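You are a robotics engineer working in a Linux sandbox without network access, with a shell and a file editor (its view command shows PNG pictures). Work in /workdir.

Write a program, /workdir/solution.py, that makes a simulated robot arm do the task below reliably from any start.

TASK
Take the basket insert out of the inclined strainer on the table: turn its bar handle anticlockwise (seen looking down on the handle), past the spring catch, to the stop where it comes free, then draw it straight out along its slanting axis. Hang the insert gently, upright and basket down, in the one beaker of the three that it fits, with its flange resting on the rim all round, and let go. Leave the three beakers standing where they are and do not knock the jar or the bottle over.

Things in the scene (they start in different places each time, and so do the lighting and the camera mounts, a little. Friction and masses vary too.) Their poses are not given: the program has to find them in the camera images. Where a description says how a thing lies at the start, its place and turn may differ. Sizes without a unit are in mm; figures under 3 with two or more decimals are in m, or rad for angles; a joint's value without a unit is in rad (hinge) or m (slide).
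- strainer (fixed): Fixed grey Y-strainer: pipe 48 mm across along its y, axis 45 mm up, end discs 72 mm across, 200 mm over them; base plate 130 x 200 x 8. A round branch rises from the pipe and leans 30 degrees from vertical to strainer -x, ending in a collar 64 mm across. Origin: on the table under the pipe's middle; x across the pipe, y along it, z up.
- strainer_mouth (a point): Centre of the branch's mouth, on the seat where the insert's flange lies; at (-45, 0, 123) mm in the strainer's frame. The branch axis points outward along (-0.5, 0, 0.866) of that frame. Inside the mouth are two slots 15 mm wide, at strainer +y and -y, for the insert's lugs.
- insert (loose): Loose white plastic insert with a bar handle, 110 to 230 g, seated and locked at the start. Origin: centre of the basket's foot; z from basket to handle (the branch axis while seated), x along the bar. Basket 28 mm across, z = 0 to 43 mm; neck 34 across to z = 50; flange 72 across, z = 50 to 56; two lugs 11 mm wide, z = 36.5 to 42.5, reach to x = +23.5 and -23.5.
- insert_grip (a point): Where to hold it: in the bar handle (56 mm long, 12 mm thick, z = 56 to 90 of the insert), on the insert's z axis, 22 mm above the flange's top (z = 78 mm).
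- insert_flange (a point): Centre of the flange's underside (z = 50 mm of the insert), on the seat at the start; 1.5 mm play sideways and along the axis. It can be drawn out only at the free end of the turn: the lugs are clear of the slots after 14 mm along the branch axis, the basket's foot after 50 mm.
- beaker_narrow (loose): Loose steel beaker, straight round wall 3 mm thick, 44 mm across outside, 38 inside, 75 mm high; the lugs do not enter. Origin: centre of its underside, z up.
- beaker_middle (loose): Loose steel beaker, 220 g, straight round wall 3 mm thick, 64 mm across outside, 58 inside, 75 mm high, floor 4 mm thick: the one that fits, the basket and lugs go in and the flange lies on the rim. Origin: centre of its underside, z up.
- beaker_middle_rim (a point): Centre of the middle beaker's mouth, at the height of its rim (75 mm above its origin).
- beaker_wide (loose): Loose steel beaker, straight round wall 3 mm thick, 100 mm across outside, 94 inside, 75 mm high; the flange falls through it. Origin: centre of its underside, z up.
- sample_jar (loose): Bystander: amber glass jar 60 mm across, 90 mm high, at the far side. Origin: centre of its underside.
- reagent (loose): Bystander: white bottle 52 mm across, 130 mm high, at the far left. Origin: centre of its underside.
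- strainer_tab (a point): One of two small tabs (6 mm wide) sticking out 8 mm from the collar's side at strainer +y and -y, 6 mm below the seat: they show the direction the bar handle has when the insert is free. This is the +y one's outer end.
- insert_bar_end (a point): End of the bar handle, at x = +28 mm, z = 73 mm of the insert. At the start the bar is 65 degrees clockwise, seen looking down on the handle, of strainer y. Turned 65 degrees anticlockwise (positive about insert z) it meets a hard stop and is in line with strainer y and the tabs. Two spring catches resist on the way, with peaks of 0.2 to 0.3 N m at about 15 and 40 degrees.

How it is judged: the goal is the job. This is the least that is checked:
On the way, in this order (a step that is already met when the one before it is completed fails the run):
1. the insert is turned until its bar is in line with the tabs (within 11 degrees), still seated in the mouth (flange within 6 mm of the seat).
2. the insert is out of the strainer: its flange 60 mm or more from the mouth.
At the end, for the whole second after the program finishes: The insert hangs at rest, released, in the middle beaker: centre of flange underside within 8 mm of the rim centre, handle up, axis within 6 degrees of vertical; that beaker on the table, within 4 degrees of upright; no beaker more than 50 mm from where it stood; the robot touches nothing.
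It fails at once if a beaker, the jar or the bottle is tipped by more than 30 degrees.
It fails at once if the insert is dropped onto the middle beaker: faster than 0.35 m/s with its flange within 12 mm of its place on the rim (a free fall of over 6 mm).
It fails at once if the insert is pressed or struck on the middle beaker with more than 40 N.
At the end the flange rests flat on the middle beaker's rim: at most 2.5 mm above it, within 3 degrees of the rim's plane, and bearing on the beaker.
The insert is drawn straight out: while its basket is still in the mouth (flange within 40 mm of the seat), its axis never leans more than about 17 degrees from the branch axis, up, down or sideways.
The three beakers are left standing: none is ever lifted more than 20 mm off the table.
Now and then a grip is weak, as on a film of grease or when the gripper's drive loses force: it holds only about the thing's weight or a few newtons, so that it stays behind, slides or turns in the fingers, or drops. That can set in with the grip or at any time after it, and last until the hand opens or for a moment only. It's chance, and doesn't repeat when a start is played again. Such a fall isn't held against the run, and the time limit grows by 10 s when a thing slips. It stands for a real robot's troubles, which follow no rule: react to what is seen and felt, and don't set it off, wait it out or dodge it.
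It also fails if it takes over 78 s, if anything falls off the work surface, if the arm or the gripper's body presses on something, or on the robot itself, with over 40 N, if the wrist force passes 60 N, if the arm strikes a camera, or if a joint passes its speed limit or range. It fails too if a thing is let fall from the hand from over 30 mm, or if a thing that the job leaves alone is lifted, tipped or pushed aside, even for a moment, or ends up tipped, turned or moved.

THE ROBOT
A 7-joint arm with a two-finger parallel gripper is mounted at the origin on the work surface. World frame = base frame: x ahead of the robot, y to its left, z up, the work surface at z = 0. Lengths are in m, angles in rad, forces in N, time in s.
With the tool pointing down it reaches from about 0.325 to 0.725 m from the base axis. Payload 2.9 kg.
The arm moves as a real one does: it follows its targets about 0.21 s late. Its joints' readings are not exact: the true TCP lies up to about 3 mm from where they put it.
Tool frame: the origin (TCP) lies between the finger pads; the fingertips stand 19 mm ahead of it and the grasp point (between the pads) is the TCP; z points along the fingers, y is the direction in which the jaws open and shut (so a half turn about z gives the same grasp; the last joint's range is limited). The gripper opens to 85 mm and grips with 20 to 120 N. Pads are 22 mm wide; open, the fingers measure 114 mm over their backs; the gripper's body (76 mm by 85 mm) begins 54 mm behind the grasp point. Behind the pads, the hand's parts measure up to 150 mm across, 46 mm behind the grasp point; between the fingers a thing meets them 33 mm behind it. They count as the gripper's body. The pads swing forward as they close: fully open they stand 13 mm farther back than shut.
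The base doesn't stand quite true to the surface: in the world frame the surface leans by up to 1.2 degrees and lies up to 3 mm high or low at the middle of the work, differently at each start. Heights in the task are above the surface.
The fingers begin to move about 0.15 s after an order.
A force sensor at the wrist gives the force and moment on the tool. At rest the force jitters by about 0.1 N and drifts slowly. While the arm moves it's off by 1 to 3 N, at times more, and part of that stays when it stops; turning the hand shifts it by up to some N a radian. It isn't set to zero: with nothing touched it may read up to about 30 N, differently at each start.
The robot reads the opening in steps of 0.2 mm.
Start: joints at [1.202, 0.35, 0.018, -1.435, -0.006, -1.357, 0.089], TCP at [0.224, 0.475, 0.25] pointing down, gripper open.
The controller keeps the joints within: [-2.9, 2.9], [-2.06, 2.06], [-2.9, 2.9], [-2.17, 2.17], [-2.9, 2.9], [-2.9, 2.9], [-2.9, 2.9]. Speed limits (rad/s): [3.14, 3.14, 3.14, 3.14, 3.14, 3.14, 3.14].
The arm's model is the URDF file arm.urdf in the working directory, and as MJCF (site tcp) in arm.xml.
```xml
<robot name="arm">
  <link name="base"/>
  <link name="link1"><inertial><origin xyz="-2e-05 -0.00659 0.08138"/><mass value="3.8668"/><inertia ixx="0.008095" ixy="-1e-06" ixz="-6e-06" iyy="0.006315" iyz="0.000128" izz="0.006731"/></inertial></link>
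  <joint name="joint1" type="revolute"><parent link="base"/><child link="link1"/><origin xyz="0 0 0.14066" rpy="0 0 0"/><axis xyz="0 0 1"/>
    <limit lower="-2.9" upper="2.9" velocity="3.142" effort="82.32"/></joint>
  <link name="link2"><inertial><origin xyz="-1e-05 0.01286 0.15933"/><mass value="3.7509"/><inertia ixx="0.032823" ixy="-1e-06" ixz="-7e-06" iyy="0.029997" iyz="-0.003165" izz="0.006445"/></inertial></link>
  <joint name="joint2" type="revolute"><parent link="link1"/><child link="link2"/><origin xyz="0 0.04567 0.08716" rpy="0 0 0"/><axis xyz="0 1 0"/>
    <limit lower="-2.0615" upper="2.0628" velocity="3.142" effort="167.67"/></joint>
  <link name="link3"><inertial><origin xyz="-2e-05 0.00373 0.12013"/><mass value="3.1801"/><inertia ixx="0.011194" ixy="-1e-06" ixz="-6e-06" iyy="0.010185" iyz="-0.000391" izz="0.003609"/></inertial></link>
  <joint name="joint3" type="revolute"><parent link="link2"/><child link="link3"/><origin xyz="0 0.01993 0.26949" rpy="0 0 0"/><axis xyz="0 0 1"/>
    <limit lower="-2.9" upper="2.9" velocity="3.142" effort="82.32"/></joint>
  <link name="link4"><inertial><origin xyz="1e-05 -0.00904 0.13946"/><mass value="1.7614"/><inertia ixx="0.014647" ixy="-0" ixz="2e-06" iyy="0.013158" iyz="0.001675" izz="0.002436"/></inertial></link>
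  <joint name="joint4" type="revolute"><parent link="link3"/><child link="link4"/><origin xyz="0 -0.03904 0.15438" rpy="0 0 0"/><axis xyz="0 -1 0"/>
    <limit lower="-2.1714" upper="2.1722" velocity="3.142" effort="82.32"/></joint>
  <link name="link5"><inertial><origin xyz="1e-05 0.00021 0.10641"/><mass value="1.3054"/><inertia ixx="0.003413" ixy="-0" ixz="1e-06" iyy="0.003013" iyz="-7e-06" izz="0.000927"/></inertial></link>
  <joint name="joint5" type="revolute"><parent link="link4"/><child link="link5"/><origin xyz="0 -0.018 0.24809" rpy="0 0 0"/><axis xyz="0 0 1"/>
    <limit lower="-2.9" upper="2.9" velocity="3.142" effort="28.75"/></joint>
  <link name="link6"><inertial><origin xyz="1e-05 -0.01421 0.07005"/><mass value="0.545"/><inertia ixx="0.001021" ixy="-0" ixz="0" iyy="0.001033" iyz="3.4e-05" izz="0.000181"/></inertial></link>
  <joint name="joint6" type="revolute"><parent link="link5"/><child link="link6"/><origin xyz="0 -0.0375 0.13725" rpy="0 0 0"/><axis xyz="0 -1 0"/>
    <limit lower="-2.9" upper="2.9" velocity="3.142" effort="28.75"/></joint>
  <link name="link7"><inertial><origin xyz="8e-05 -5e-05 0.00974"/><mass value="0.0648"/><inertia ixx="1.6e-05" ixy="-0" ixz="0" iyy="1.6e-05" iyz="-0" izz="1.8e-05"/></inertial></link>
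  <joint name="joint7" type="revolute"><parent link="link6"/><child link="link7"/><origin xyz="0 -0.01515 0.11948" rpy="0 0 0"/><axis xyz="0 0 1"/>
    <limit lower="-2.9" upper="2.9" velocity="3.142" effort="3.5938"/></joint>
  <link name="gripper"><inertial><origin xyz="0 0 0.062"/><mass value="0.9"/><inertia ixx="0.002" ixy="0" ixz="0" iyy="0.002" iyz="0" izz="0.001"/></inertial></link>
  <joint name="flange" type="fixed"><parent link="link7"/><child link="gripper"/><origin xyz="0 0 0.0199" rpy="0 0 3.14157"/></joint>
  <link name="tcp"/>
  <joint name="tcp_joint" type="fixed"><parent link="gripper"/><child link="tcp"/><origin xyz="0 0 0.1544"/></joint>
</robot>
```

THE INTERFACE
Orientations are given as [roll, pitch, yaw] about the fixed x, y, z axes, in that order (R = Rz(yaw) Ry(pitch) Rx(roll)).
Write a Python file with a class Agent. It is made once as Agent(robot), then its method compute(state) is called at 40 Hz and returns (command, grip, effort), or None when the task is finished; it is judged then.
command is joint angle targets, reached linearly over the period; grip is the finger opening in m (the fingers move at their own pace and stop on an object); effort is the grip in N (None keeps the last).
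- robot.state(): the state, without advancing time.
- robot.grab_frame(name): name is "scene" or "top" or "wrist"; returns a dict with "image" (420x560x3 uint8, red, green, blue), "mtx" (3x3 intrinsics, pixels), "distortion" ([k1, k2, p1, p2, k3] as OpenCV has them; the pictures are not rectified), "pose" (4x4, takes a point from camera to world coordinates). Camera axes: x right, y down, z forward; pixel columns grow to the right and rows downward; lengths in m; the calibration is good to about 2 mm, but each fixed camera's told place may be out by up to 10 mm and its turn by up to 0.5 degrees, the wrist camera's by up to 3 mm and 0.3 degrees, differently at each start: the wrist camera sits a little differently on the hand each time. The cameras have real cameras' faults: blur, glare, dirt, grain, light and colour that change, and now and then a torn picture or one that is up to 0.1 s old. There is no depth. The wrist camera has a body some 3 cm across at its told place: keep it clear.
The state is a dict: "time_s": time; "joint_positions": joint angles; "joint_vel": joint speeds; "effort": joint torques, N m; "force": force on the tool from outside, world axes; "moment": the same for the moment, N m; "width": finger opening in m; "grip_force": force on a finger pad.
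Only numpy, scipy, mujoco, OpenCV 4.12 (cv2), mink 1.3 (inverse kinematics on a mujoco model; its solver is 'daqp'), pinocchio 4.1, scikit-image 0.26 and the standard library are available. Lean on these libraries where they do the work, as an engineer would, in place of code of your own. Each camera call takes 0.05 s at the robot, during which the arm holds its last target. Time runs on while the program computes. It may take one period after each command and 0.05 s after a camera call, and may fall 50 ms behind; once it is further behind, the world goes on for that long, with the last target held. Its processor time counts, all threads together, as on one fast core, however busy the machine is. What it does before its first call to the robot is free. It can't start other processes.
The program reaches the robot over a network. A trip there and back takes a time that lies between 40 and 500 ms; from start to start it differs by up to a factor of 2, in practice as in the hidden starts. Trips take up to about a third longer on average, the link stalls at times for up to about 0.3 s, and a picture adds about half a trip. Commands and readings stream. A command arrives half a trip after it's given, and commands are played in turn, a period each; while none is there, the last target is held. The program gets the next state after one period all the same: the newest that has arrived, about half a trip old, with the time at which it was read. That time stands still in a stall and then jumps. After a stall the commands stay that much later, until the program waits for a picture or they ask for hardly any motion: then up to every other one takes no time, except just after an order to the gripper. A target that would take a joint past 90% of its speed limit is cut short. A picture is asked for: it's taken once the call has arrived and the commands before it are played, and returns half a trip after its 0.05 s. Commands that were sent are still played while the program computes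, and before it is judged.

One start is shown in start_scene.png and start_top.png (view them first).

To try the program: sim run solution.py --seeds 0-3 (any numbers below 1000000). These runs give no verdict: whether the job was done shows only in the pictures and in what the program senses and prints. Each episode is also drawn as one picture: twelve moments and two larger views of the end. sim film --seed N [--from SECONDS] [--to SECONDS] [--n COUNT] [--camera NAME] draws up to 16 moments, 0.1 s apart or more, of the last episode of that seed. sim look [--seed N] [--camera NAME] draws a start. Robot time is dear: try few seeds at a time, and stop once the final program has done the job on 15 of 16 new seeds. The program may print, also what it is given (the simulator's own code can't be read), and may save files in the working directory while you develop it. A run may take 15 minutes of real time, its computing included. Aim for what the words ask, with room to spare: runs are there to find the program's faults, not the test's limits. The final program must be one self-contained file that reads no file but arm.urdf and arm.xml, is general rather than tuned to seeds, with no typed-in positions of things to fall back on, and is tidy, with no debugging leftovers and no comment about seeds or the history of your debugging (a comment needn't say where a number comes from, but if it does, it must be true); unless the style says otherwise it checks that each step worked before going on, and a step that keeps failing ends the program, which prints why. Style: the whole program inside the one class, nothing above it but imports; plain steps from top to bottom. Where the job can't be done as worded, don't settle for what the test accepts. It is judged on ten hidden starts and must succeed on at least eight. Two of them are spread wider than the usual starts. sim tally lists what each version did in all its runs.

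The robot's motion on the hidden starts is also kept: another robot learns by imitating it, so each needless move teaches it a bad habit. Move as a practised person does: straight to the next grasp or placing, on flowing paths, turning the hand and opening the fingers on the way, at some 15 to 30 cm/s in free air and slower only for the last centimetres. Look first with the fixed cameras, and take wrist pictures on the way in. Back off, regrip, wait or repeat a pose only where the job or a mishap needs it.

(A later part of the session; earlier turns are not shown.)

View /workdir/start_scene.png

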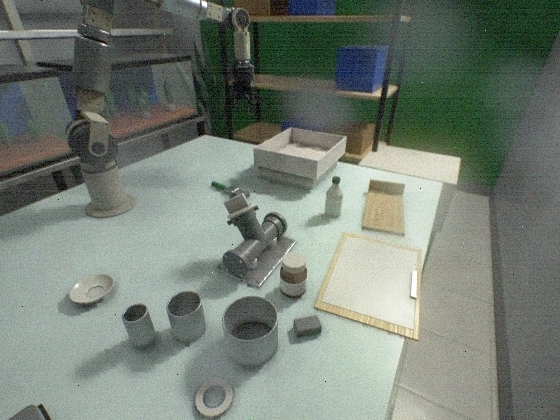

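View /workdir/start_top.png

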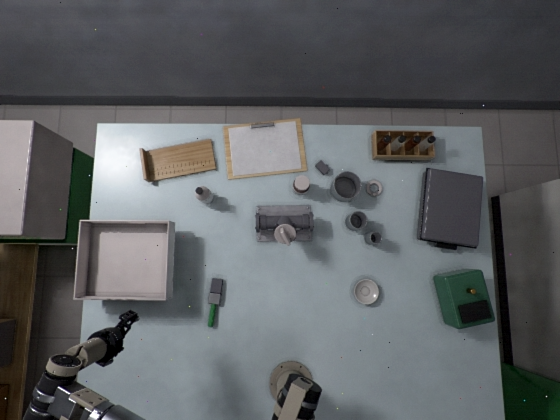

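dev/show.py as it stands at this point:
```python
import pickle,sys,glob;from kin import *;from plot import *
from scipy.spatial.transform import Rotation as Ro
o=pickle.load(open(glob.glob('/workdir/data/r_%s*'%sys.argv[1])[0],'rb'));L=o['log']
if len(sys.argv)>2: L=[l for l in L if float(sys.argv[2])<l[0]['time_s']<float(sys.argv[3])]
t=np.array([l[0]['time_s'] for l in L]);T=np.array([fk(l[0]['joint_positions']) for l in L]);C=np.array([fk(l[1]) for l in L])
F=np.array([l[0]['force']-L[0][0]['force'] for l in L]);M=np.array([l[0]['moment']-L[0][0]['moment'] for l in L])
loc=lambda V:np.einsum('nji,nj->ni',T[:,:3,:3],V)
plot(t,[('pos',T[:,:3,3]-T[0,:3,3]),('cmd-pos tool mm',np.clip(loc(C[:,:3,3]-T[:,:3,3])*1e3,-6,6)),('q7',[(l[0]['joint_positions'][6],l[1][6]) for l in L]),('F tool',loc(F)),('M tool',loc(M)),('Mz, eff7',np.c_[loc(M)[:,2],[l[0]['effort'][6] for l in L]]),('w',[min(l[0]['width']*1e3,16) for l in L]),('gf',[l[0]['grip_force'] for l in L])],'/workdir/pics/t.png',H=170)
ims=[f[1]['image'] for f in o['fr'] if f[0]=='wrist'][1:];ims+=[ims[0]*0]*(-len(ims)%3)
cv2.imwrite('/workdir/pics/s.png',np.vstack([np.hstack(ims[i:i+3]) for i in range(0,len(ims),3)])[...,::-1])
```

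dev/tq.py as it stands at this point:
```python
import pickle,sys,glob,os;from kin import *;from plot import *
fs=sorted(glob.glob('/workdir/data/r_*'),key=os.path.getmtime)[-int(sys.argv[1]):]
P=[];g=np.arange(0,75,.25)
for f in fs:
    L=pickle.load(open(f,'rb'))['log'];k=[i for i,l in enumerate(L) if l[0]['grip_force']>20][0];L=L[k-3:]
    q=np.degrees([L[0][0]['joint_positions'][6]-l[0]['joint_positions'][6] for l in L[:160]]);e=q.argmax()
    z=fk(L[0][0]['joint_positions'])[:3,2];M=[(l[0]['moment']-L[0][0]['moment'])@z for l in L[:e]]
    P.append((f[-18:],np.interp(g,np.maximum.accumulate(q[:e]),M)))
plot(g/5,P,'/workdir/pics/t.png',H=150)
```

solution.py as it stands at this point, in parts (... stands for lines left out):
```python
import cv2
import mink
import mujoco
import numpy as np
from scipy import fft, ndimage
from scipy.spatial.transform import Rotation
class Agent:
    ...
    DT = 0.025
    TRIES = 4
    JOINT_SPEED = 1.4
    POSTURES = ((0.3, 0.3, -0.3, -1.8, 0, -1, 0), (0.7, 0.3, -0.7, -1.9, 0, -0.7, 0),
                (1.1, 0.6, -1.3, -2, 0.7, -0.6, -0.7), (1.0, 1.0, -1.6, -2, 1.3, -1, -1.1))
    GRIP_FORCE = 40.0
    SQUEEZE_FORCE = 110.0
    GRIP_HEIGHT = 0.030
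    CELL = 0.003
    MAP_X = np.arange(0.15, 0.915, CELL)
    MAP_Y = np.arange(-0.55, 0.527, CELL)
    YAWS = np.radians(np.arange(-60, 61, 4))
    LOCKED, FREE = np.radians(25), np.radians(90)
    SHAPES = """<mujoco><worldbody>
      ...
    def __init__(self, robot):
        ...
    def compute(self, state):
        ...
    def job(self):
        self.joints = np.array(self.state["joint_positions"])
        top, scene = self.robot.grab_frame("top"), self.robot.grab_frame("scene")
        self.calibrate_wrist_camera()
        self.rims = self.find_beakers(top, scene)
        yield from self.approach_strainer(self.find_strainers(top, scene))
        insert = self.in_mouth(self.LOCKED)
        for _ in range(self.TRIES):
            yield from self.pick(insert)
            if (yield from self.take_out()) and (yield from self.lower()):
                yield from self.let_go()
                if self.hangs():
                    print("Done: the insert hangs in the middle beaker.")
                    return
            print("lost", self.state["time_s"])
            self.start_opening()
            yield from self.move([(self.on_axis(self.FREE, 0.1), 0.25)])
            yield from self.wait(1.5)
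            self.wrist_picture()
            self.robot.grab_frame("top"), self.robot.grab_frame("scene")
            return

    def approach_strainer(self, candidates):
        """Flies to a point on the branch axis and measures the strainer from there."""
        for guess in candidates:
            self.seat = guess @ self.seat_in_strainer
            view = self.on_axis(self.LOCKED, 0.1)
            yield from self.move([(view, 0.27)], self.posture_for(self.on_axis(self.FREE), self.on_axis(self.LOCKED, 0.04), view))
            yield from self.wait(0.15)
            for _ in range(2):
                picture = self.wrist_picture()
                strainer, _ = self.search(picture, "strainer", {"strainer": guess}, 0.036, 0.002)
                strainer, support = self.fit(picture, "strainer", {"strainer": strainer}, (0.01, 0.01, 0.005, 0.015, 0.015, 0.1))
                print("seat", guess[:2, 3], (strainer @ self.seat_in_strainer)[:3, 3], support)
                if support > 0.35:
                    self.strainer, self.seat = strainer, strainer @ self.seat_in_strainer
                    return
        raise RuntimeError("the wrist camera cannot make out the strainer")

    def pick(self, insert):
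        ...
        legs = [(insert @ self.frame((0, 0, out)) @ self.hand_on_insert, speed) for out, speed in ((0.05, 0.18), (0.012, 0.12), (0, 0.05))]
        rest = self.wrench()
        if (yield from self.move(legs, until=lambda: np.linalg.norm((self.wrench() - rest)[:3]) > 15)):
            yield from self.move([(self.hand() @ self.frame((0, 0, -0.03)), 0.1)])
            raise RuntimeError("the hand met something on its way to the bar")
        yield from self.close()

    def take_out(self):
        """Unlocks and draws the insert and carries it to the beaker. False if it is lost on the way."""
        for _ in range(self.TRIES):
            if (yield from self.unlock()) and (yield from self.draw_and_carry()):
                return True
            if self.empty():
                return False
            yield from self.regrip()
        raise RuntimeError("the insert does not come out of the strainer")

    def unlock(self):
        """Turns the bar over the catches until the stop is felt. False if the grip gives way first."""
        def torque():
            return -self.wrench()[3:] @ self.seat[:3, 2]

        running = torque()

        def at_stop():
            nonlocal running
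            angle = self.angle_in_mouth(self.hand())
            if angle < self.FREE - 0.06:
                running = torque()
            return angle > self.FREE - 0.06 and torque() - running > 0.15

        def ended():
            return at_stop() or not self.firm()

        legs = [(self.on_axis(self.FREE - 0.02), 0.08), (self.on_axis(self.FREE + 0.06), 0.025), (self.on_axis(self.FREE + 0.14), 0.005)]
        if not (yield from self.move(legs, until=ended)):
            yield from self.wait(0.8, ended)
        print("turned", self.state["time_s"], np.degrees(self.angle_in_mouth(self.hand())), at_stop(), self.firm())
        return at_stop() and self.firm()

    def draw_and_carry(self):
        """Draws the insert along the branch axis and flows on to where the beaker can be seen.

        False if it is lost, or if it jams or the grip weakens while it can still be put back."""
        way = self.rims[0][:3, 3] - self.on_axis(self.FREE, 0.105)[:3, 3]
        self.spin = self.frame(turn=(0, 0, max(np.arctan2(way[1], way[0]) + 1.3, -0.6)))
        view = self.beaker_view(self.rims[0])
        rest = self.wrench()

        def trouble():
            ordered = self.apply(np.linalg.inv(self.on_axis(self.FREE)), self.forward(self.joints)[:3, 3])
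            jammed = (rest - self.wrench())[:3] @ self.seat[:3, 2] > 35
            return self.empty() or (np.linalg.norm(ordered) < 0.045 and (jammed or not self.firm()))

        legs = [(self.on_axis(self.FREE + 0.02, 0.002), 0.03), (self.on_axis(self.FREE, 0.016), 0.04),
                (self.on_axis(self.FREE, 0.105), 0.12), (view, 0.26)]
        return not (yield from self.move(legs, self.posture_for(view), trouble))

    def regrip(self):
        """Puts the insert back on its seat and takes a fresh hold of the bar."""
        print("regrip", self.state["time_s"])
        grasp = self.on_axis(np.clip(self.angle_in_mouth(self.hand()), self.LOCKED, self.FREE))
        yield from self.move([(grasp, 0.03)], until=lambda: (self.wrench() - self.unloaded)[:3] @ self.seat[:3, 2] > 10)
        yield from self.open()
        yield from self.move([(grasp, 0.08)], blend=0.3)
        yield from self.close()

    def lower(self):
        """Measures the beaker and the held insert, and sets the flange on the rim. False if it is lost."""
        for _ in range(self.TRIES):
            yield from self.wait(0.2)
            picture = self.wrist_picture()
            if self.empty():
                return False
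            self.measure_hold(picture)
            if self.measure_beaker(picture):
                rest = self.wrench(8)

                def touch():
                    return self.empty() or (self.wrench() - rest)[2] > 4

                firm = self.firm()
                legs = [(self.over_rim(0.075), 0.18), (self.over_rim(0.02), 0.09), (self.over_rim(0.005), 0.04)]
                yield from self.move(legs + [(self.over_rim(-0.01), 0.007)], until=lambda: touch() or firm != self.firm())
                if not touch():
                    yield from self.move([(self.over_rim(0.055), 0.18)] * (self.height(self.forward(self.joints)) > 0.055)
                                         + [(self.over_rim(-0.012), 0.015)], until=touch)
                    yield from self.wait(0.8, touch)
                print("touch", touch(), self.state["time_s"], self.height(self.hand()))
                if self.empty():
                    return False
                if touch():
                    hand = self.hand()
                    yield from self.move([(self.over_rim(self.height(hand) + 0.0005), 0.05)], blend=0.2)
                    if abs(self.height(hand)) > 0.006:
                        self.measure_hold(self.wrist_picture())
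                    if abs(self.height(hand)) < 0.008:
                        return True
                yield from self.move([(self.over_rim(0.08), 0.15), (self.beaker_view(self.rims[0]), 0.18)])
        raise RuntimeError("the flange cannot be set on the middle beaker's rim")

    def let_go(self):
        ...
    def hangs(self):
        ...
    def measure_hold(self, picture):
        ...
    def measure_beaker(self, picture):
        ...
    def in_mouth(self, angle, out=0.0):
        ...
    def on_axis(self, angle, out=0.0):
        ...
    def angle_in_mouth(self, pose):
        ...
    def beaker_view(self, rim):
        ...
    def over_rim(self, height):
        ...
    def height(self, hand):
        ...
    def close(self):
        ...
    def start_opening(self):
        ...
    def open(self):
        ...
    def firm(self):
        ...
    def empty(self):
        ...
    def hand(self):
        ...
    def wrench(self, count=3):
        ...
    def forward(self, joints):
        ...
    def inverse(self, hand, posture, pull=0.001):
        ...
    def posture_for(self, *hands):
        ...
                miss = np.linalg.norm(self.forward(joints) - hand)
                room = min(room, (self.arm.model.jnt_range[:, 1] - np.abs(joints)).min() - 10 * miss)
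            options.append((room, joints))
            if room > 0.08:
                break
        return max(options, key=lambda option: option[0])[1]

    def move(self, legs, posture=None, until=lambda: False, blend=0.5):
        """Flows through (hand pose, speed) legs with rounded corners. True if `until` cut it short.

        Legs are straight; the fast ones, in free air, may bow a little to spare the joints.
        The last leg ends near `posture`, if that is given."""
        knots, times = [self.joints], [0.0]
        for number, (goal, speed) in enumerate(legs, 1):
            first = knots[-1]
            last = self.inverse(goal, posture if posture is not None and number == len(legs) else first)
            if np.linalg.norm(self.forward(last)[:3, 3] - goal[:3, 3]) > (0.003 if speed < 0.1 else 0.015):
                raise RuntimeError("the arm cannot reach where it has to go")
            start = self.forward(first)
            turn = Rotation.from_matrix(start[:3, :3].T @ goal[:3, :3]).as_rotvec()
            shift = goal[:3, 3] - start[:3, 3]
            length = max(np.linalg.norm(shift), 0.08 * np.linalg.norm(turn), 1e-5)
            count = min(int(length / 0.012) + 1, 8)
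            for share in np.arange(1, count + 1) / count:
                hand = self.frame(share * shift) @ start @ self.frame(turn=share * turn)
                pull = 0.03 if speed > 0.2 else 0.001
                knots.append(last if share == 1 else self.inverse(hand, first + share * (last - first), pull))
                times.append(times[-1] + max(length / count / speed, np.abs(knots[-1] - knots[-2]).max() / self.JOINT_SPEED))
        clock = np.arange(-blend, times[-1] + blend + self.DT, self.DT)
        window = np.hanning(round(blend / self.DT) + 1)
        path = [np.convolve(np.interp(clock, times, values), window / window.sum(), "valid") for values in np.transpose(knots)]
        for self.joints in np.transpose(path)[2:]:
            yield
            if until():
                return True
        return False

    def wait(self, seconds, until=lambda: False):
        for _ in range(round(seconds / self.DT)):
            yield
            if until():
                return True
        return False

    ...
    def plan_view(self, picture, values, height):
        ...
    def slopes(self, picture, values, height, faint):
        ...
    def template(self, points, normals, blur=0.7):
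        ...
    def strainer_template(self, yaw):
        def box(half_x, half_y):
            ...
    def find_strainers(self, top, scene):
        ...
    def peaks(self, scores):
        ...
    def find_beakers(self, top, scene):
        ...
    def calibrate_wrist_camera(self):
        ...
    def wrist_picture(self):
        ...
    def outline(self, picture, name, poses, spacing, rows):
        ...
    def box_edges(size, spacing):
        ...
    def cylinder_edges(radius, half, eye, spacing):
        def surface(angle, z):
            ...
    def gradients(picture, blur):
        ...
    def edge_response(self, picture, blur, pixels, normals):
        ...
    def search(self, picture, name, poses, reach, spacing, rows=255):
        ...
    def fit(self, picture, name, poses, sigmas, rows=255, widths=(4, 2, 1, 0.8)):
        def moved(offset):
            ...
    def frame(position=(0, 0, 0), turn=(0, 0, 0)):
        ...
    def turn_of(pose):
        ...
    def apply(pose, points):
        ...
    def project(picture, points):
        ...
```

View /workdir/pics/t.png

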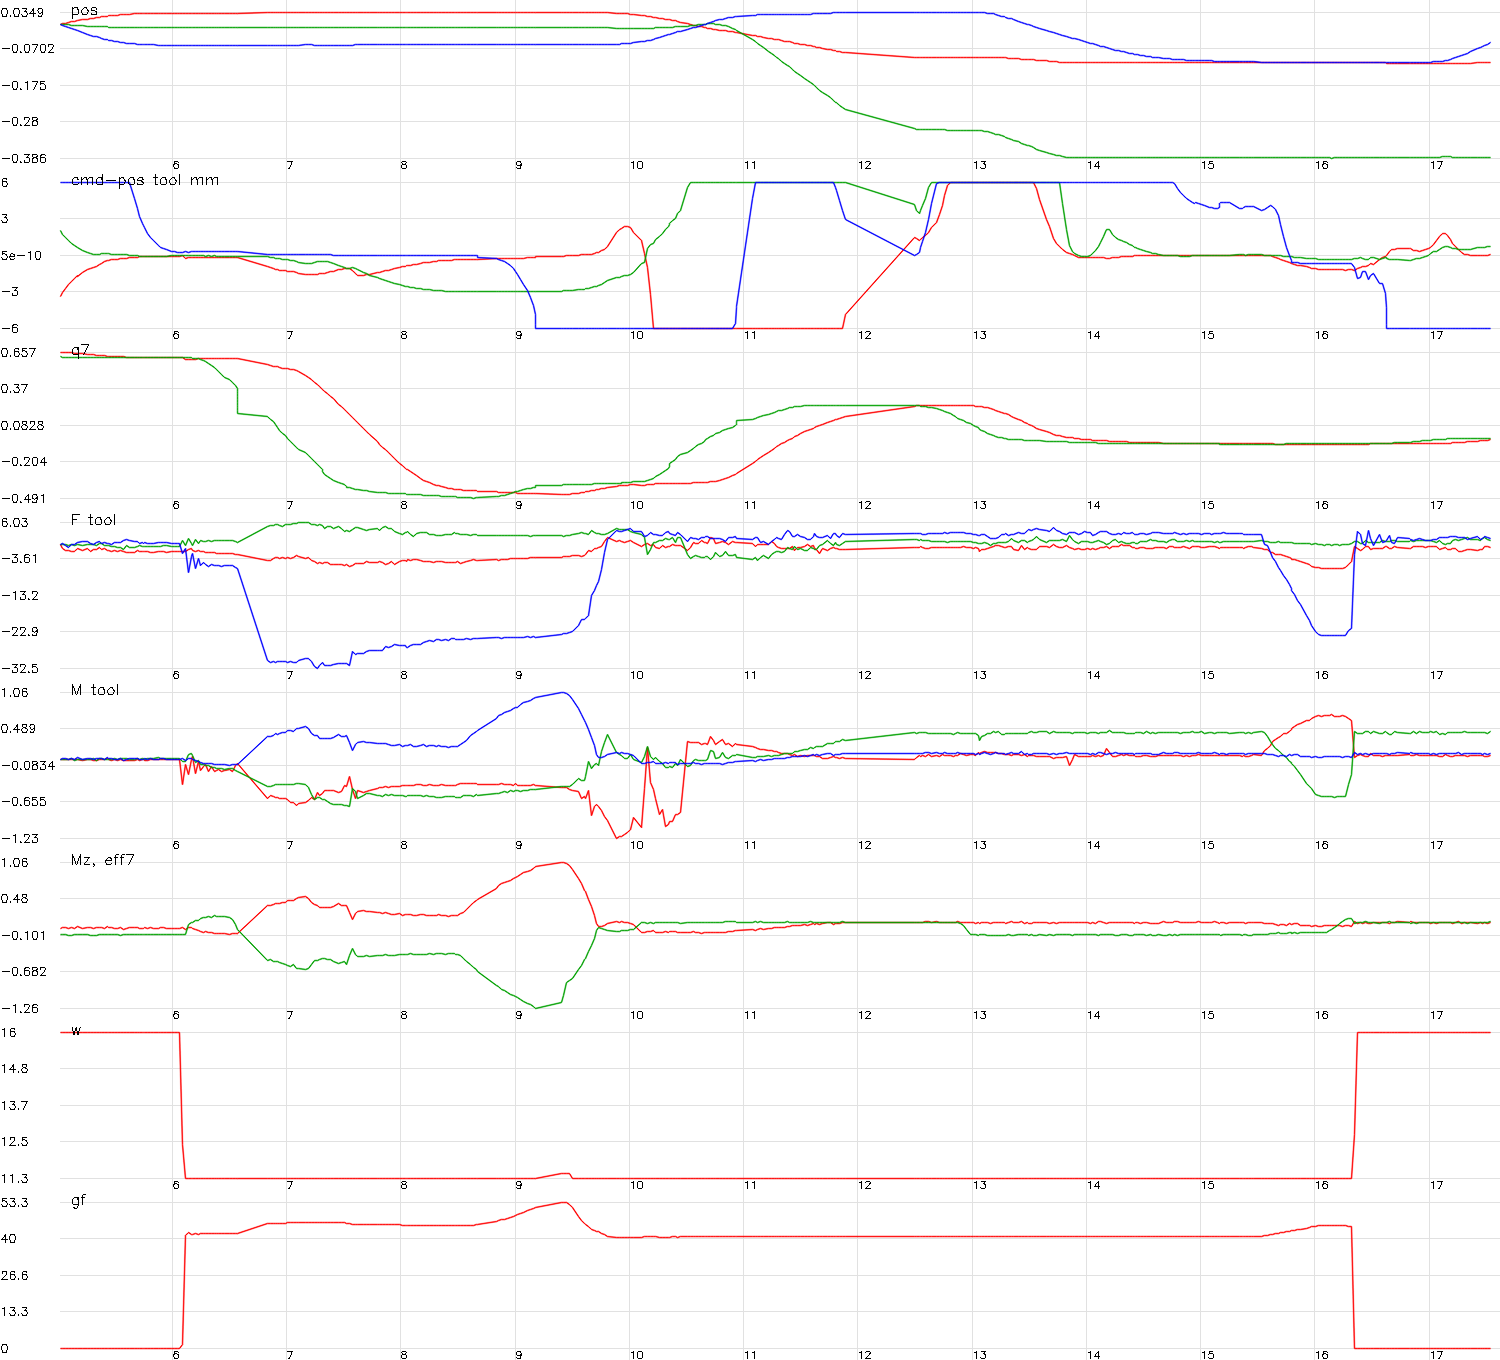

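```bash
cd /workdir; python - <<'E'
s=open('solution.py').read()
s=s.replace('''        legs = [(self.on_axis(self.FREE - 0.02), 0.08), (self.on_axis(self.FREE + 0.06), 0.025), (self.on_axis(self.FREE + 0.14), 0.005)]''','''        # Raised within its axial play, the insert turns without rubbing on the seat.
        start = self.angle_in_mouth(self.forward(self.joints))
        turns = ((start + 0.02, 0.03), (max(self.FREE - 0.02, start + 0.02), 0.08), (self.FREE + 0.045, 0.025), (self.FREE + 0.14, 0.004))
        legs = [(self.on_axis(angle, 0.0009), speed) for angle, speed in turns]''')
s=s.replace("(self.on_axis(self.FREE + 0.02, 0.002), 0.03)","(self.on_axis(self.FREE + 0.02, 0.003), 0.03)")
s=s.replace('''(self.over_rim(0.005), 0.04)]
                yield from self.move(legs + [(self.over_rim(-0.01), 0.007)],''','''(self.over_rim(0.006), 0.04), (self.over_rim(0.002), 0.012)]
                yield from self.move(legs + [(self.over_rim(-0.01), 0.003)],''')
s=s.replace('''                    yield from self.move([(self.over_rim(self.height(hand) + 0.0005), 0.05)], blend=0.2)
                    if abs(self.height(hand)) > 0.006:
''','''                    if abs(self.height(hand)) > 0.006:
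                        yield from self.move([(hand, 0.05)], blend=0.2)
''')
open('solution.py','w').write(s)
E
cat > dev/inj.txt <<'E'

_Log = Agent
class Agent(_Log):
    """Fault injection: lets the insert go when the ordered hand pose meets WHEN."""
    left = None
    def compute(s, st):
        out = _Log.compute(s, st)
        if out is None: return None
        if s.left is None and s.gripping:
            H = s.forward(out[0]); d = np.linalg.norm(H[:3, 3] - s.on_axis(s.FREE)[:3, 3]); r = np.linalg.norm(H[:2, 3] - s.rims[0][:2, 3])
            ang = np.degrees(s.angle_in_mouth(H)); h = H[2, 3] - s.rims[0][2, 3] - .03
            if WHEN: s.left = TICKS; print('INJECT', st['time_s'])
        if s.left and s.gripping:
            s.left -= 1; return out[0], WIDTH, out[2]
        if s.left: s.left = 0
        return out
E
cat > dev/inj.sh <<'E'
cd /workdir; (cat solution.py dev/wrap.txt; sed "s/if WHEN/if $2/; s/TICKS/${3:-14}/; s/WIDTH/${4:-0.016}/" dev/inj.txt) > dev/inj.py; sim run dev/inj.py --seeds $1
E
bash dev/inj.sh 11-16 "d > .08 and r < .2" | grep -vE "pads|drawn"; python - <<'E'
import pickle,glob,os,cv2,numpy as np
fs=sorted(glob.glob('/workdir/data/r_*'),key=os.path.getmtime)[-6:]
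l=[]
for f in fs:
    o=pickle.load(open(f,'rb'));l.append(np.hstack([cv2.resize(o['fr'][-1][1]['image'][150:400,20:400],None,fx=1.2,fy=1.2),cv2.resize(o['fr'][-2][1]['image'][150:330,210:430],(367,300))]));os.system('cp %s /workdir/data/drop%d.pkl'%(f,len(l)))
cv2.imwrite('/workdir/pics/t.png',np.vstack([np.hstack(l[i:i+2]) for i in(0,2,4)])[...,::-1])
E
```

View /workdir/pics/t.png

```text
seed 11: ran (16.86 s, 0.42 s of it while the program computed)
  peaks (forces smoothed over 0.04 s; joint_speed as a share of its limit): {'wrist_N': 22.92, 'joint_speed': 0.32}
  printed:
    seat [0.582 0.092] [0.5433 0.1053 0.118 ] 0.591304347826087
    turned 7.9833 92.28982683075102 True True
    INJECT 10.225
    weak 10.5833 0.0 0.013795
    lost 11.0167
    /workdir/data/r_-5.45_3.49.pkl [(0.0, 0.72), (3.4, 0.16)]
seed 12: ran (17.48 s, 0.47 s of it while the program computed)
  peaks (forces smoothed over 0.04 s; joint_speed as a share of its limit): {'wrist_N': 12.19, 'joint_speed': 0.47}
  printed:
    seat [0.465 0.131] [0.4157 0.1351 0.1193] 0.47335423197492166
    turned 8.2417 92.73103196172681 True True
    INJECT 10.5417
    weak 10.9667 0.0 0.013795
    lost 11.3833
    /workdir/data/r_2.88_9.07.pkl [(0.0, 0.76), (3.5, 0.21)]
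seed 13: ran (16.32 s, 0.41 s of it while the program computed)
  peaks (forces smoothed over 0.04 s; joint_speed as a share of its limit): {'wrist_N': 18.76, 'joint_speed': 0.45}
  printed:
    seat [0.522 0.176] [0.4669 0.1678 0.1229] 0.6440397350993378
    turned 7.7833 92.80557787334192 True True
    INJECT 9.9833
    weak 10.4 11.504641771316528 0.011935
    lost 10.825
    /workdir/data/r_-1.78_15.90.pkl [(0.0, 0.69), (3.1, 0.17)]
seed 14: ran (17.24 s, 0.42 s of it while the program computed)
  peaks (forces smoothed over 0.04 s; joint_speed as a share of its limit): {'wrist_N': 23.94, 'joint_speed': 0.36}
  printed:
    seat [0.528 0.263] [0.4824 0.2493 0.1164] 0.6096
    turned 7.5917 92.45389232113256 True True
    INJECT 9.9667
    weak 10.4083 0.0 0.01271
    lost 10.9833
    /workdir/data/r_4.50_3.43.pkl [(0.0, 0.73), (2.9, 0.17)]
seed 15: ran (18.89 s, 0.53 s of it while the program computed)
  peaks (forces smoothed over 0.04 s; joint_speed as a share of its limit): {'wrist_N': 23.69, 'joint_speed': 0.33}
  printed:
    seat [0.57  0.155] [0.523  0.1579 0.1184] 0.5899053627760252
    turned 8.8917 92.9474774516564 True True
    INJECT 10.9417
    weak 11.7 11.289345771074295 0.011935
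    held [0.   0.   0.03] 0.0 0.036585365853658534
    rim [ 0.372  -0.193   0.0681] [ 0.3657 -0.2124  0.068 ] 0.8027210884353742
    touch True 12.8667 0.1415190860495187
    lost 12.8667
    /workdir/data/r_-1.58_-1.42.pkl [(0.0, 0.56), (3.5, 0.15), (12.1, 0.21)]
seed 16: ran (18.62 s, 0.39 s of it while the program computed)
  peaks (forces smoothed over 0.04 s; joint_speed as a share of its limit): {'wrist_N': 19.81, 'joint_speed': 0.33}
  printed:
    seat [0.552 0.164] [0.5116 0.1762 0.1223] 0.561046511627907
    turned 8.475 92.42468527901144 True True
    INJECT 10.725
    weak 11.35 0.38249680772423744 0.01581
    lost 11.7417
    /workdir/data/r_4.01_-1.04.pkl [(0.0, 0.48), (3.5, 0.15)]
6 run
```

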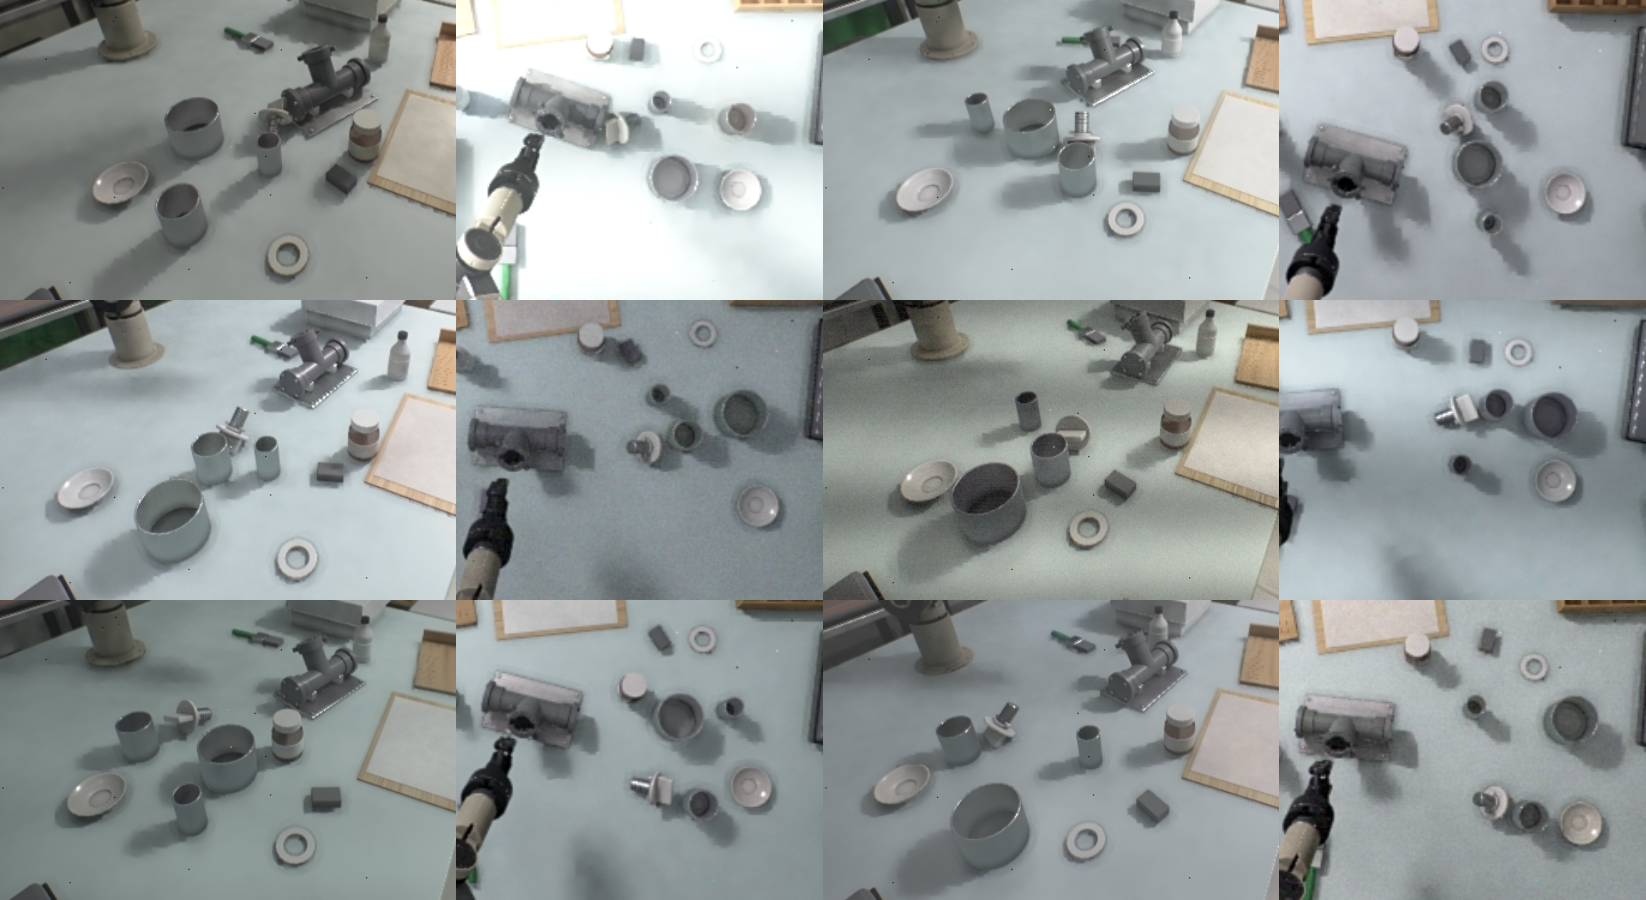

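```bash
cd /workdir/dev; python show.py 4.50 4.5 10.5
```

View /workdir/pics/t.png

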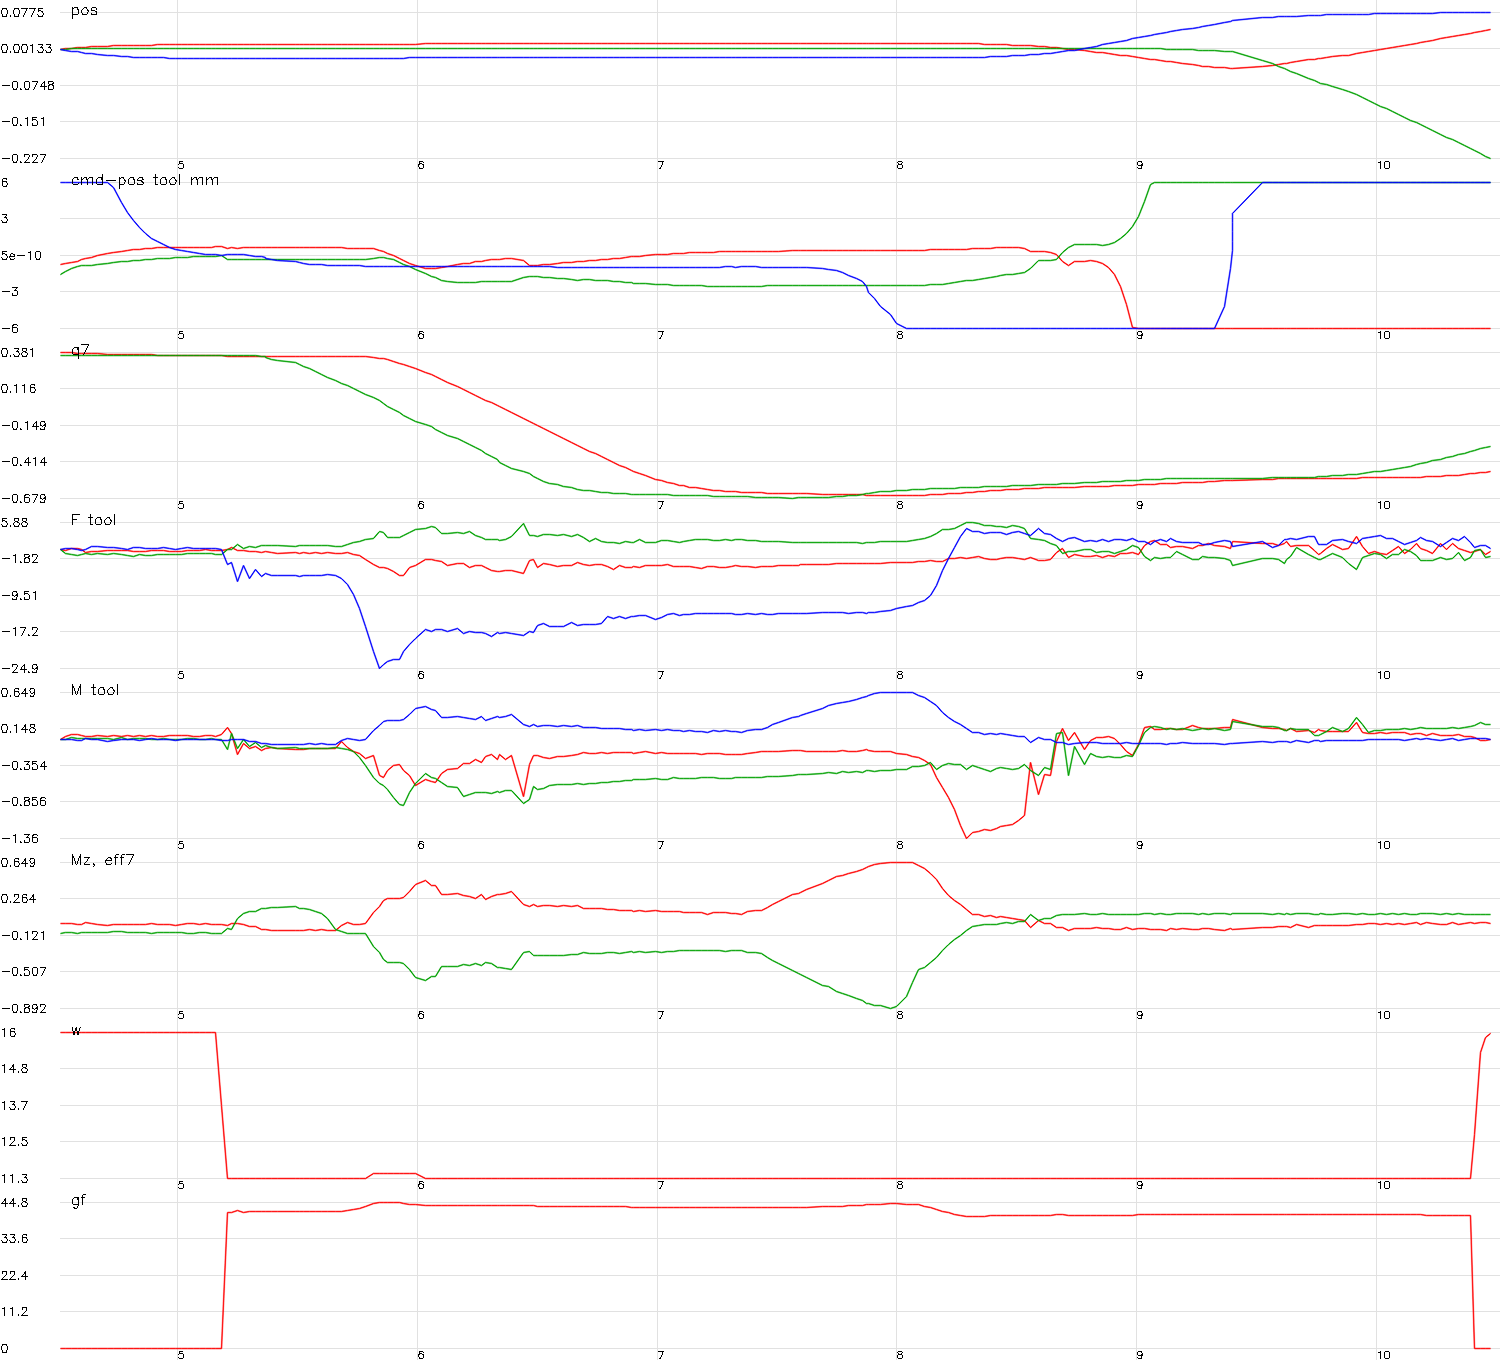

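```bash
cd /workdir; python - <<'E'
s=open('solution.py').read()
a=s.index('        # Raised within');b=s.index('            yield from self.wait(0.8, ended)')
s=s[:a]+'''        start = self.angle_in_mouth(self.forward(self.joints))
        angles = np.maximum(start, [start, self.FREE - 0.02, self.FREE + 0.045, self.FREE + 0.14])
        times = np.r_[0, np.cumsum(np.diff(angles) / (1.0, 0.3, 0.05) + 1e-3)]
        if not (yield from self.play(times, self.joints - np.outer(angles - start, np.eye(7)[6]), ended)):
'''+s[b:]
s=s.replace('''        clock = np.arange(-blend''','''        return (yield from self.play(times, knots, until))

    def play(self, times, knots, until, blend=0.5):
        """Streams timed joint knots, smoothed over `blend` seconds. True if `until` cut it short."""
        clock = np.arange(-blend''').replace("until=lambda: False, blend=0.5):","until=lambda: False):").replace(", blend=0.3)",")").replace(", blend=0.2)",")")
a=s.index('        insert = self.in_mouth(self.LOCKED)');b=s.index('    def approach_strainer')
s=s[:a]+'''        insert = self.in_mouth(self.LOCKED)
        for _ in range(self.TRIES):
            yield from self.pick(insert)
            if (yield from self.take_out(insert)):
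                yield from self.lower()
                yield from self.let_go()
                if not self.hangs():
                    raise RuntimeError("the insert is not seen hanging in the middle beaker")
                print("Done: the insert hangs in the middle beaker.")
                return
            insert = yield from self.look_in_mouth()
        raise RuntimeError("the insert keeps slipping out of the fingers")

'''+s[b:]
a=s.index('    def take_out');b=s.index('    def unlock')
s=s[:a]+'''    def take_out(self, insert):
        """Unlocks and draws the insert and carries it to the beaker. False if it is lost on the way."""
        out = self.apply(np.linalg.inv(self.seat), insert[:3, 3])[2]
        if out > 0.006:
            return (yield from self.draw_and_carry(self.angle_in_mouth(insert), out))
        for _ in range(self.TRIES):
            if (yield from self.unlock()) and (yield from self.draw_and_carry(self.FREE, 0.0)):
                return True
            if self.empty() or not (yield from self.regrip()):
                return False
        raise RuntimeError("the insert does not come out of the strainer")

'''+s[b:]
open('solution.py','w').write(s)
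E
sed -n 1,330p solution.py
```

```text
import cv2
import mink
import mujoco
import numpy as np
from scipy import fft, ndimage
from scipy.spatial.transform import Rotation


class Agent:
    """Unlocks the strainer's insert, draws it out and hangs it in the middle beaker."""

    DT = 0.025
    TRIES = 4
    JOINT_SPEED = 1.4
    POSTURES = ((0.3, 0.3, -0.3, -1.8, 0, -1, 0), (0.7, 0.3, -0.7, -1.9, 0, -0.7, 0),
                (1.1, 0.6, -1.3, -2, 0.7, -0.6, -0.7), (1.0, 1.0, -1.6, -2, 1.3, -1, -1.1))
    GRIP_FORCE = 40.0
    SQUEEZE_FORCE = 110.0
    GRIP_HEIGHT = 0.030
    CELL = 0.003
    MAP_X = np.arange(0.15, 0.915, CELL)
    MAP_Y = np.arange(-0.55, 0.527, CELL)
    YAWS = np.radians(np.arange(-60, 61, 4))
    LOCKED, FREE = np.radians(25), np.radians(90)

    SHAPES = """<mujoco><worldbody>
      <body name="strainer" mocap="true">
        <geom type="box" size=".065 .1 .004" pos="0 0 .004"/>
        <geom type="cylinder" size=".024" fromto="0 -.065 .045 0 .065 .045"/>
        <geom type="cylinder" size=".028" fromto="0 .065 .045 0 .088 .045"/>
        <geom type="cylinder" size=".028" fromto="0 -.065 .045 0 -.088 .045"/>
        <geom type="cylinder" size=".036" fromto="0 .088 .045 0 .1 .045"/>
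        <geom type="cylinder" size=".036" fromto="0 -.088 .045 0 -.1 .045"/>
        <geom type="cylinder" size=".027" fromto="0 0 .045 -.045 0 .123"/>
        <geom type="cylinder" size=".036" fromto="-.045 0 .123 -.048 0 .1282"/>
      </body>
      <body name="insert" mocap="true">
        <geom type="cylinder" size=".014" fromto="0 0 -.05 0 0 0"/>
        <geom type="cylinder" size=".036" fromto="0 0 0 0 0 .006"/>
        <geom type="box" size=".0273 .0055 .0167" pos="0 0 .0227"/>
      </body>
      <body name="beaker" mocap="true">
        <geom type="cylinder" size=".0317" fromto="0 0 -.075 0 0 0"/>
        <geom type="cylinder" size=".0287" fromto="0 0 -.01 0 0 0"/>
      </body>
      <body name="pads" mocap="true">
        <geom type="box" size=".011 .0001 .018" pos="0 .0427 -.014"/>
        <geom type="box" size=".011 .0001 .018" pos="0 -.0427 -.014"/>
      </body>
    </worldbody></mujoco>"""

    def __init__(self, robot):
        cv2.setNumThreads(1)
        self.robot = robot
        self.arm = mink.Configuration(mujoco.MjModel.from_xml_path("arm.xml"))
        self.hand_task = mink.FrameTask("tcp", "site", 1.0, 0.3)
        self.posture_task = mink.PostureTask(self.arm.model, 0.001)
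        self.limits = [mink.ConfigurationLimit(self.arm.model, min_distance_from_limits=0.035)]
        self.shapes = mujoco.MjModel.from_xml_string(self.SHAPES)
        self.placed = mujoco.MjData(self.shapes)
        self.templates = [self.strainer_template(yaw) for yaw in self.YAWS]
        self.seat_in_strainer = self.frame((-0.045, 0, 0.123), (0, -np.pi / 6, 0))
        self.hand_on_insert = self.frame((0, 0, self.GRIP_HEIGHT), (np.pi, 0, 0))
        self.gripping, self.opening, self.effort = False, 0.085, self.GRIP_FORCE
        self.wrenches = []
        self.steps = self.job()

    def compute(self, state):
        self.state = state
        self.wrenches.append(np.r_[state["force"], state["moment"]])
        try:
            next(self.steps)
        except StopIteration:
            return None
        except RuntimeError as reason:
            print("Stopped:", reason)
            return None
        if self.gripping and not self.firm():
            if self.effort != self.SQUEEZE_FORCE: print("weak", state["time_s"], state["grip_force"], state["width"])
            self.effort = self.SQUEEZE_FORCE
        return self.joints, self.opening, self.effort

    # The job

    def job(self):
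        self.joints = np.array(self.state["joint_positions"])
        top, scene = self.robot.grab_frame("top"), self.robot.grab_frame("scene")
        self.calibrate_wrist_camera()
        self.rims = self.find_beakers(top, scene)
        yield from self.approach_strainer(self.find_strainers(top, scene))
        insert = self.in_mouth(self.LOCKED)
        for _ in range(self.TRIES):
            yield from self.pick(insert)
            if (yield from self.take_out(insert)):
                yield from self.lower()
                yield from self.let_go()
                if not self.hangs():
                    raise RuntimeError("the insert is not seen hanging in the middle beaker")
                print("Done: the insert hangs in the middle beaker.")
                return
            insert = yield from self.look_in_mouth()
        raise RuntimeError("the insert keeps slipping out of the fingers")

    def approach_strainer(self, candidates):
        """Flies to a point on the branch axis and measures the strainer from there."""
        for guess in candidates:
            self.seat = guess @ self.seat_in_strainer
            view = self.on_axis(self.LOCKED, 0.1)
            yield from self.move([(view, 0.27)], self.posture_for(self.on_axis(self.FREE), self.on_axis(self.LOCKED, 0.04), view))
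            yield from self.wait(0.15)
            for _ in range(2):
                picture = self.wrist_picture()
                strainer, _ = self.search(picture, "strainer", {"strainer": guess}, 0.036, 0.002)
                strainer, support = self.fit(picture, "strainer", {"strainer": strainer}, (0.01, 0.01, 0.005, 0.015, 0.015, 0.1))
                print("seat", guess[:2, 3], (strainer @ self.seat_in_strainer)[:3, 3], support)
                if support > 0.35:
                    self.strainer, self.seat = strainer, strainer @ self.seat_in_strainer
                    return
        raise RuntimeError("the wrist camera cannot make out the strainer")

    def pick(self, insert):
        """Comes down the insert's axis and grips the bar."""
        self.start_opening()
        legs = [(insert @ self.frame((0, 0, out)) @ self.hand_on_insert, speed) for out, speed in ((0.05, 0.18), (0.012, 0.12), (0, 0.05))]
        rest = self.wrench()
        if (yield from self.move(legs, until=lambda: np.linalg.norm((self.wrench() - rest)[:3]) > 15)):
            yield from self.move([(self.hand() @ self.frame((0, 0, -0.03)), 0.1)])
            raise RuntimeError("the hand met something on its way to the bar")
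        yield from self.close()

    def take_out(self, insert):
        """Unlocks and draws the insert and carries it to the beaker. False if it is lost on the way."""
        out = self.apply(np.linalg.inv(self.seat), insert[:3, 3])[2]
        if out > 0.006:
            return (yield from self.draw_and_carry(self.angle_in_mouth(insert), out))
        for _ in range(self.TRIES):
            if (yield from self.unlock()) and (yield from self.draw_and_carry(self.FREE, 0.0)):
                return True
            if self.empty() or not (yield from self.regrip()):
                return False
        raise RuntimeError("the insert does not come out of the strainer")

    def unlock(self):
        """Turns the bar over the catches until the stop is felt. False if the grip gives way first."""
        def torque():
            return -self.wrench()[3:] @ self.seat[:3, 2]

        running = torque()

        def at_stop():
            nonlocal running
            angle = self.angle_in_mouth(self.hand())
            if angle < self.FREE - 0.06:
                running = torque()
            return angle > self.FREE - 0.06 and torque() - running > 0.15

        def ended():
            return at_stop() or not self.firm()

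        start = self.angle_in_mouth(self.forward(self.joints))
        angles = np.maximum(start, [start, self.FREE - 0.02, self.FREE + 0.045, self.FREE + 0.14])
        times = np.r_[0, np.cumsum(np.diff(angles) / (1.0, 0.3, 0.05) + 1e-3)]
        if not (yield from self.play(times, self.joints - np.outer(angles - start, np.eye(7)[6]), ended)):
            yield from self.wait(0.8, ended)
        print("turned", self.state["time_s"], np.degrees(self.angle_in_mouth(self.hand())), at_stop(), self.firm())
        return at_stop() and self.firm()

    def draw_and_carry(self):
        """Draws the insert along the branch axis and flows on to where the beaker can be seen.

        False if it is lost, or if it jams or the grip weakens while it can still be put back."""
        way = self.rims[0][:3, 3] - self.on_axis(self.FREE, 0.105)[:3, 3]
        self.spin = self.frame(turn=(0, 0, max(np.arctan2(way[1], way[0]) + 1.3, -0.6)))
        view = self.beaker_view(self.rims[0])
        rest = self.wrench()

        def trouble():
            ordered = self.apply(np.linalg.inv(self.on_axis(self.FREE)), self.forward(self.joints)[:3, 3])
            jammed = (rest - self.wrench())[:3] @ self.seat[:3, 2] > 35
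            return self.empty() or (np.linalg.norm(ordered) < 0.045 and (jammed or not self.firm()))

        legs = [(self.on_axis(self.FREE + 0.02, 0.003), 0.03), (self.on_axis(self.FREE, 0.016), 0.04),
                (self.on_axis(self.FREE, 0.105), 0.12), (view, 0.26)]
        return not (yield from self.move(legs, self.posture_for(view), trouble))

    def regrip(self):
        """Puts the insert back on its seat and takes a fresh hold of the bar."""
        print("regrip", self.state["time_s"])
        grasp = self.on_axis(np.clip(self.angle_in_mouth(self.hand()), self.LOCKED, self.FREE))
        yield from self.move([(grasp, 0.03)], until=lambda: (self.wrench() - self.unloaded)[:3] @ self.seat[:3, 2] > 10)
        yield from self.open()
        yield from self.move([(grasp, 0.08)])
        yield from self.close()

    def lower(self):
        """Measures the beaker and the held insert, and sets the flange on the rim. False if it is lost."""
        for _ in range(self.TRIES):
            yield from self.wait(0.2)
            picture = self.wrist_picture()
            if self.empty():
                return False
            self.measure_hold(picture)
            if self.measure_beaker(picture):
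                rest = self.wrench(8)

                def touch():
                    return self.empty() or (self.wrench() - rest)[2] > 4

                firm = self.firm()
                legs = [(self.over_rim(0.075), 0.18), (self.over_rim(0.02), 0.09), (self.over_rim(0.006), 0.04), (self.over_rim(0.002), 0.012)]
                yield from self.move(legs + [(self.over_rim(-0.01), 0.003)], until=lambda: touch() or firm != self.firm())
                if not touch():
                    yield from self.move([(self.over_rim(0.055), 0.18)] * (self.height(self.forward(self.joints)) > 0.055)
                                         + [(self.over_rim(-0.012), 0.015)], until=touch)
                    yield from self.wait(0.8, touch)
                print("touch", touch(), self.state["time_s"], self.height(self.hand()))
                if self.empty():
                    return False
                if touch():
                    hand = self.hand()
                    if abs(self.height(hand)) > 0.006:
                        yield from self.move([(hand, 0.05)])
                        self.measure_hold(self.wrist_picture())
                    if abs(self.height(hand)) < 0.008:
                        return True
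                yield from self.move([(self.over_rim(0.08), 0.15), (self.beaker_view(self.rims[0]), 0.18)])
        raise RuntimeError("the flange cannot be set on the middle beaker's rim")

    def let_go(self):
        yield from self.open()
        yield from self.move([(self.frame((0, 0, 0.08)) @ self.forward(self.joints), 0.16)])
        yield from self.wait(0.1)

    def hangs(self):
        for _ in range(2):
            picture = self.wrist_picture()
            insert, support = self.fit(picture, "insert", {"insert": self.rims[0] @ self.spin}, (0.005, 0.005, 0.005, 0.02, 0.02, 0.05))
            offset = insert[:3, 3] - self.rims[0][:3, 3]
            print("end", offset, support)
            if support > 0.35 and np.linalg.norm(offset[:2]) < 0.006 and abs(offset[2]) < 0.008:
                return True
        return False

    def measure_hold(self, picture):
        """Finds how the insert sits in the fingers, as it may have slid or swung."""
        hand = picture["hand"]
        guesses = [hand @ self.frame((0, 0, 0.006), (0, swing, 0)) @ self.frame((0, 0, slide - 0.006)) @ np.linalg.inv(self.hold)
                   for slide in np.arange(0, 0.025, 0.004) for swing in ((0, -0.1, 0.1, -0.2, 0.2) if self.effort > self.GRIP_FORCE else (0,))]
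        guess = max(guesses, key=lambda pose: self.search(picture, "insert", {"insert": pose}, 0.001, 0.001)[1])
        swing = 0.03 if self.effort > self.GRIP_FORCE else 0.005
        insert, support = self.fit(picture, "insert", {"insert": guess}, (0.003, 0.002, 0.003, 0.005, swing, 0.005), widths=(2, 1, 0.8))
        if support > 0.25:
            self.hold = np.linalg.inv(insert) @ hand
        print("held", self.hold[:3, 3], np.degrees(self.hold[0, 2]), support)

    def measure_beaker(self, picture):
        guess = self.rims[0].copy()
        up = self.strainer[:3, 2]
        guess[2, 3] += 0.075 - (guess[:3, 3] - self.strainer[:3, 3]) @ up
        others = {"insert": picture["hand"] @ np.linalg.inv(self.hold)}
        rim, _ = self.search(picture, "beaker", {"beaker": guess, **others}, 0.036, 0.0015)
        rim, support = self.fit(picture, "beaker", {"beaker": rim, **others}, (0.01, 0.01, 0.006, 0.008, 0.008, 1e-4))
        print("rim", guess[:3, 3], rim[:3, 3], support)
        if support > 0.48:
            self.rims[0] = rim
        return support > 0.48

    # Places

    def in_mouth(self, angle, out=0.0):
        """The insert's pose on the branch axis, turned by `angle` and drawn `out`."""
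        return self.seat @ self.frame((0, 0, out), (0, 0, angle))

    def on_axis(self, angle, out=0.0):
        return self.in_mouth(angle, out) @ self.hand_on_insert

    def angle_in_mouth(self, pose):
        bar = pose[:3, 0] @ self.seat[:3, :3]
        return np.arctan2(bar[1], bar[0])

    def beaker_view(self, rim):
        """Hand pose short of the beaker, from which the flange does not hide the rim."""
        return rim @ self.spin @ self.frame((-0.02, 0.056, 0.135)) @ self.hand_on_insert

    def over_rim(self, height):
        """Hand pose that puts the held flange this high over the rim."""
        return self.rims[0] @ self.frame((0, 0, height)) @ self.spin @ self.hold

    def height(self, hand):
        return (np.linalg.inv(self.rims[0]) @ hand @ np.linalg.inv(self.hold))[2, 3]

    # Fingers and senses

    def close(self):
        self.unloaded = self.wrench(8)
        for _ in range(self.TRIES):
            self.opening = 0.0
            if (yield from self.wait(1.5, self.firm)):
                self.gripping, self.hold = True, self.hand_on_insert
                return
            print("weak close", self.state["width"], self.state["grip_force"])
            yield from self.open()
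        raise RuntimeError("the fingers get no firm hold of the insert")

    def start_opening(self):
        self.gripping, self.opening, self.effort = False, 0.042, self.GRIP_FORCE

    def open(self):
        self.start_opening()
        if not (yield from self.wait(2.5, lambda: self.state["width"] > 0.026 and self.state["grip_force"] < 1)):
            raise RuntimeError("the fingers do not open")

    def firm(self):
        return 0.009 < self.state["width"] < 0.014 and self.state["grip_force"] > 0.85 * self.GRIP_FORCE

    def empty(self):
        return self.state["width"] < 0.007

    def hand(self):
        return self.forward(self.state["joint_positions"])

    def wrench(self, count=3):
        return np.mean(self.wrenches[-count:], axis=0)

    # Motion

    def forward(self, joints):
        self.arm.update(joints)
        return self.arm.get_transform_frame_to_world("tcp", "site").as_matrix()
```

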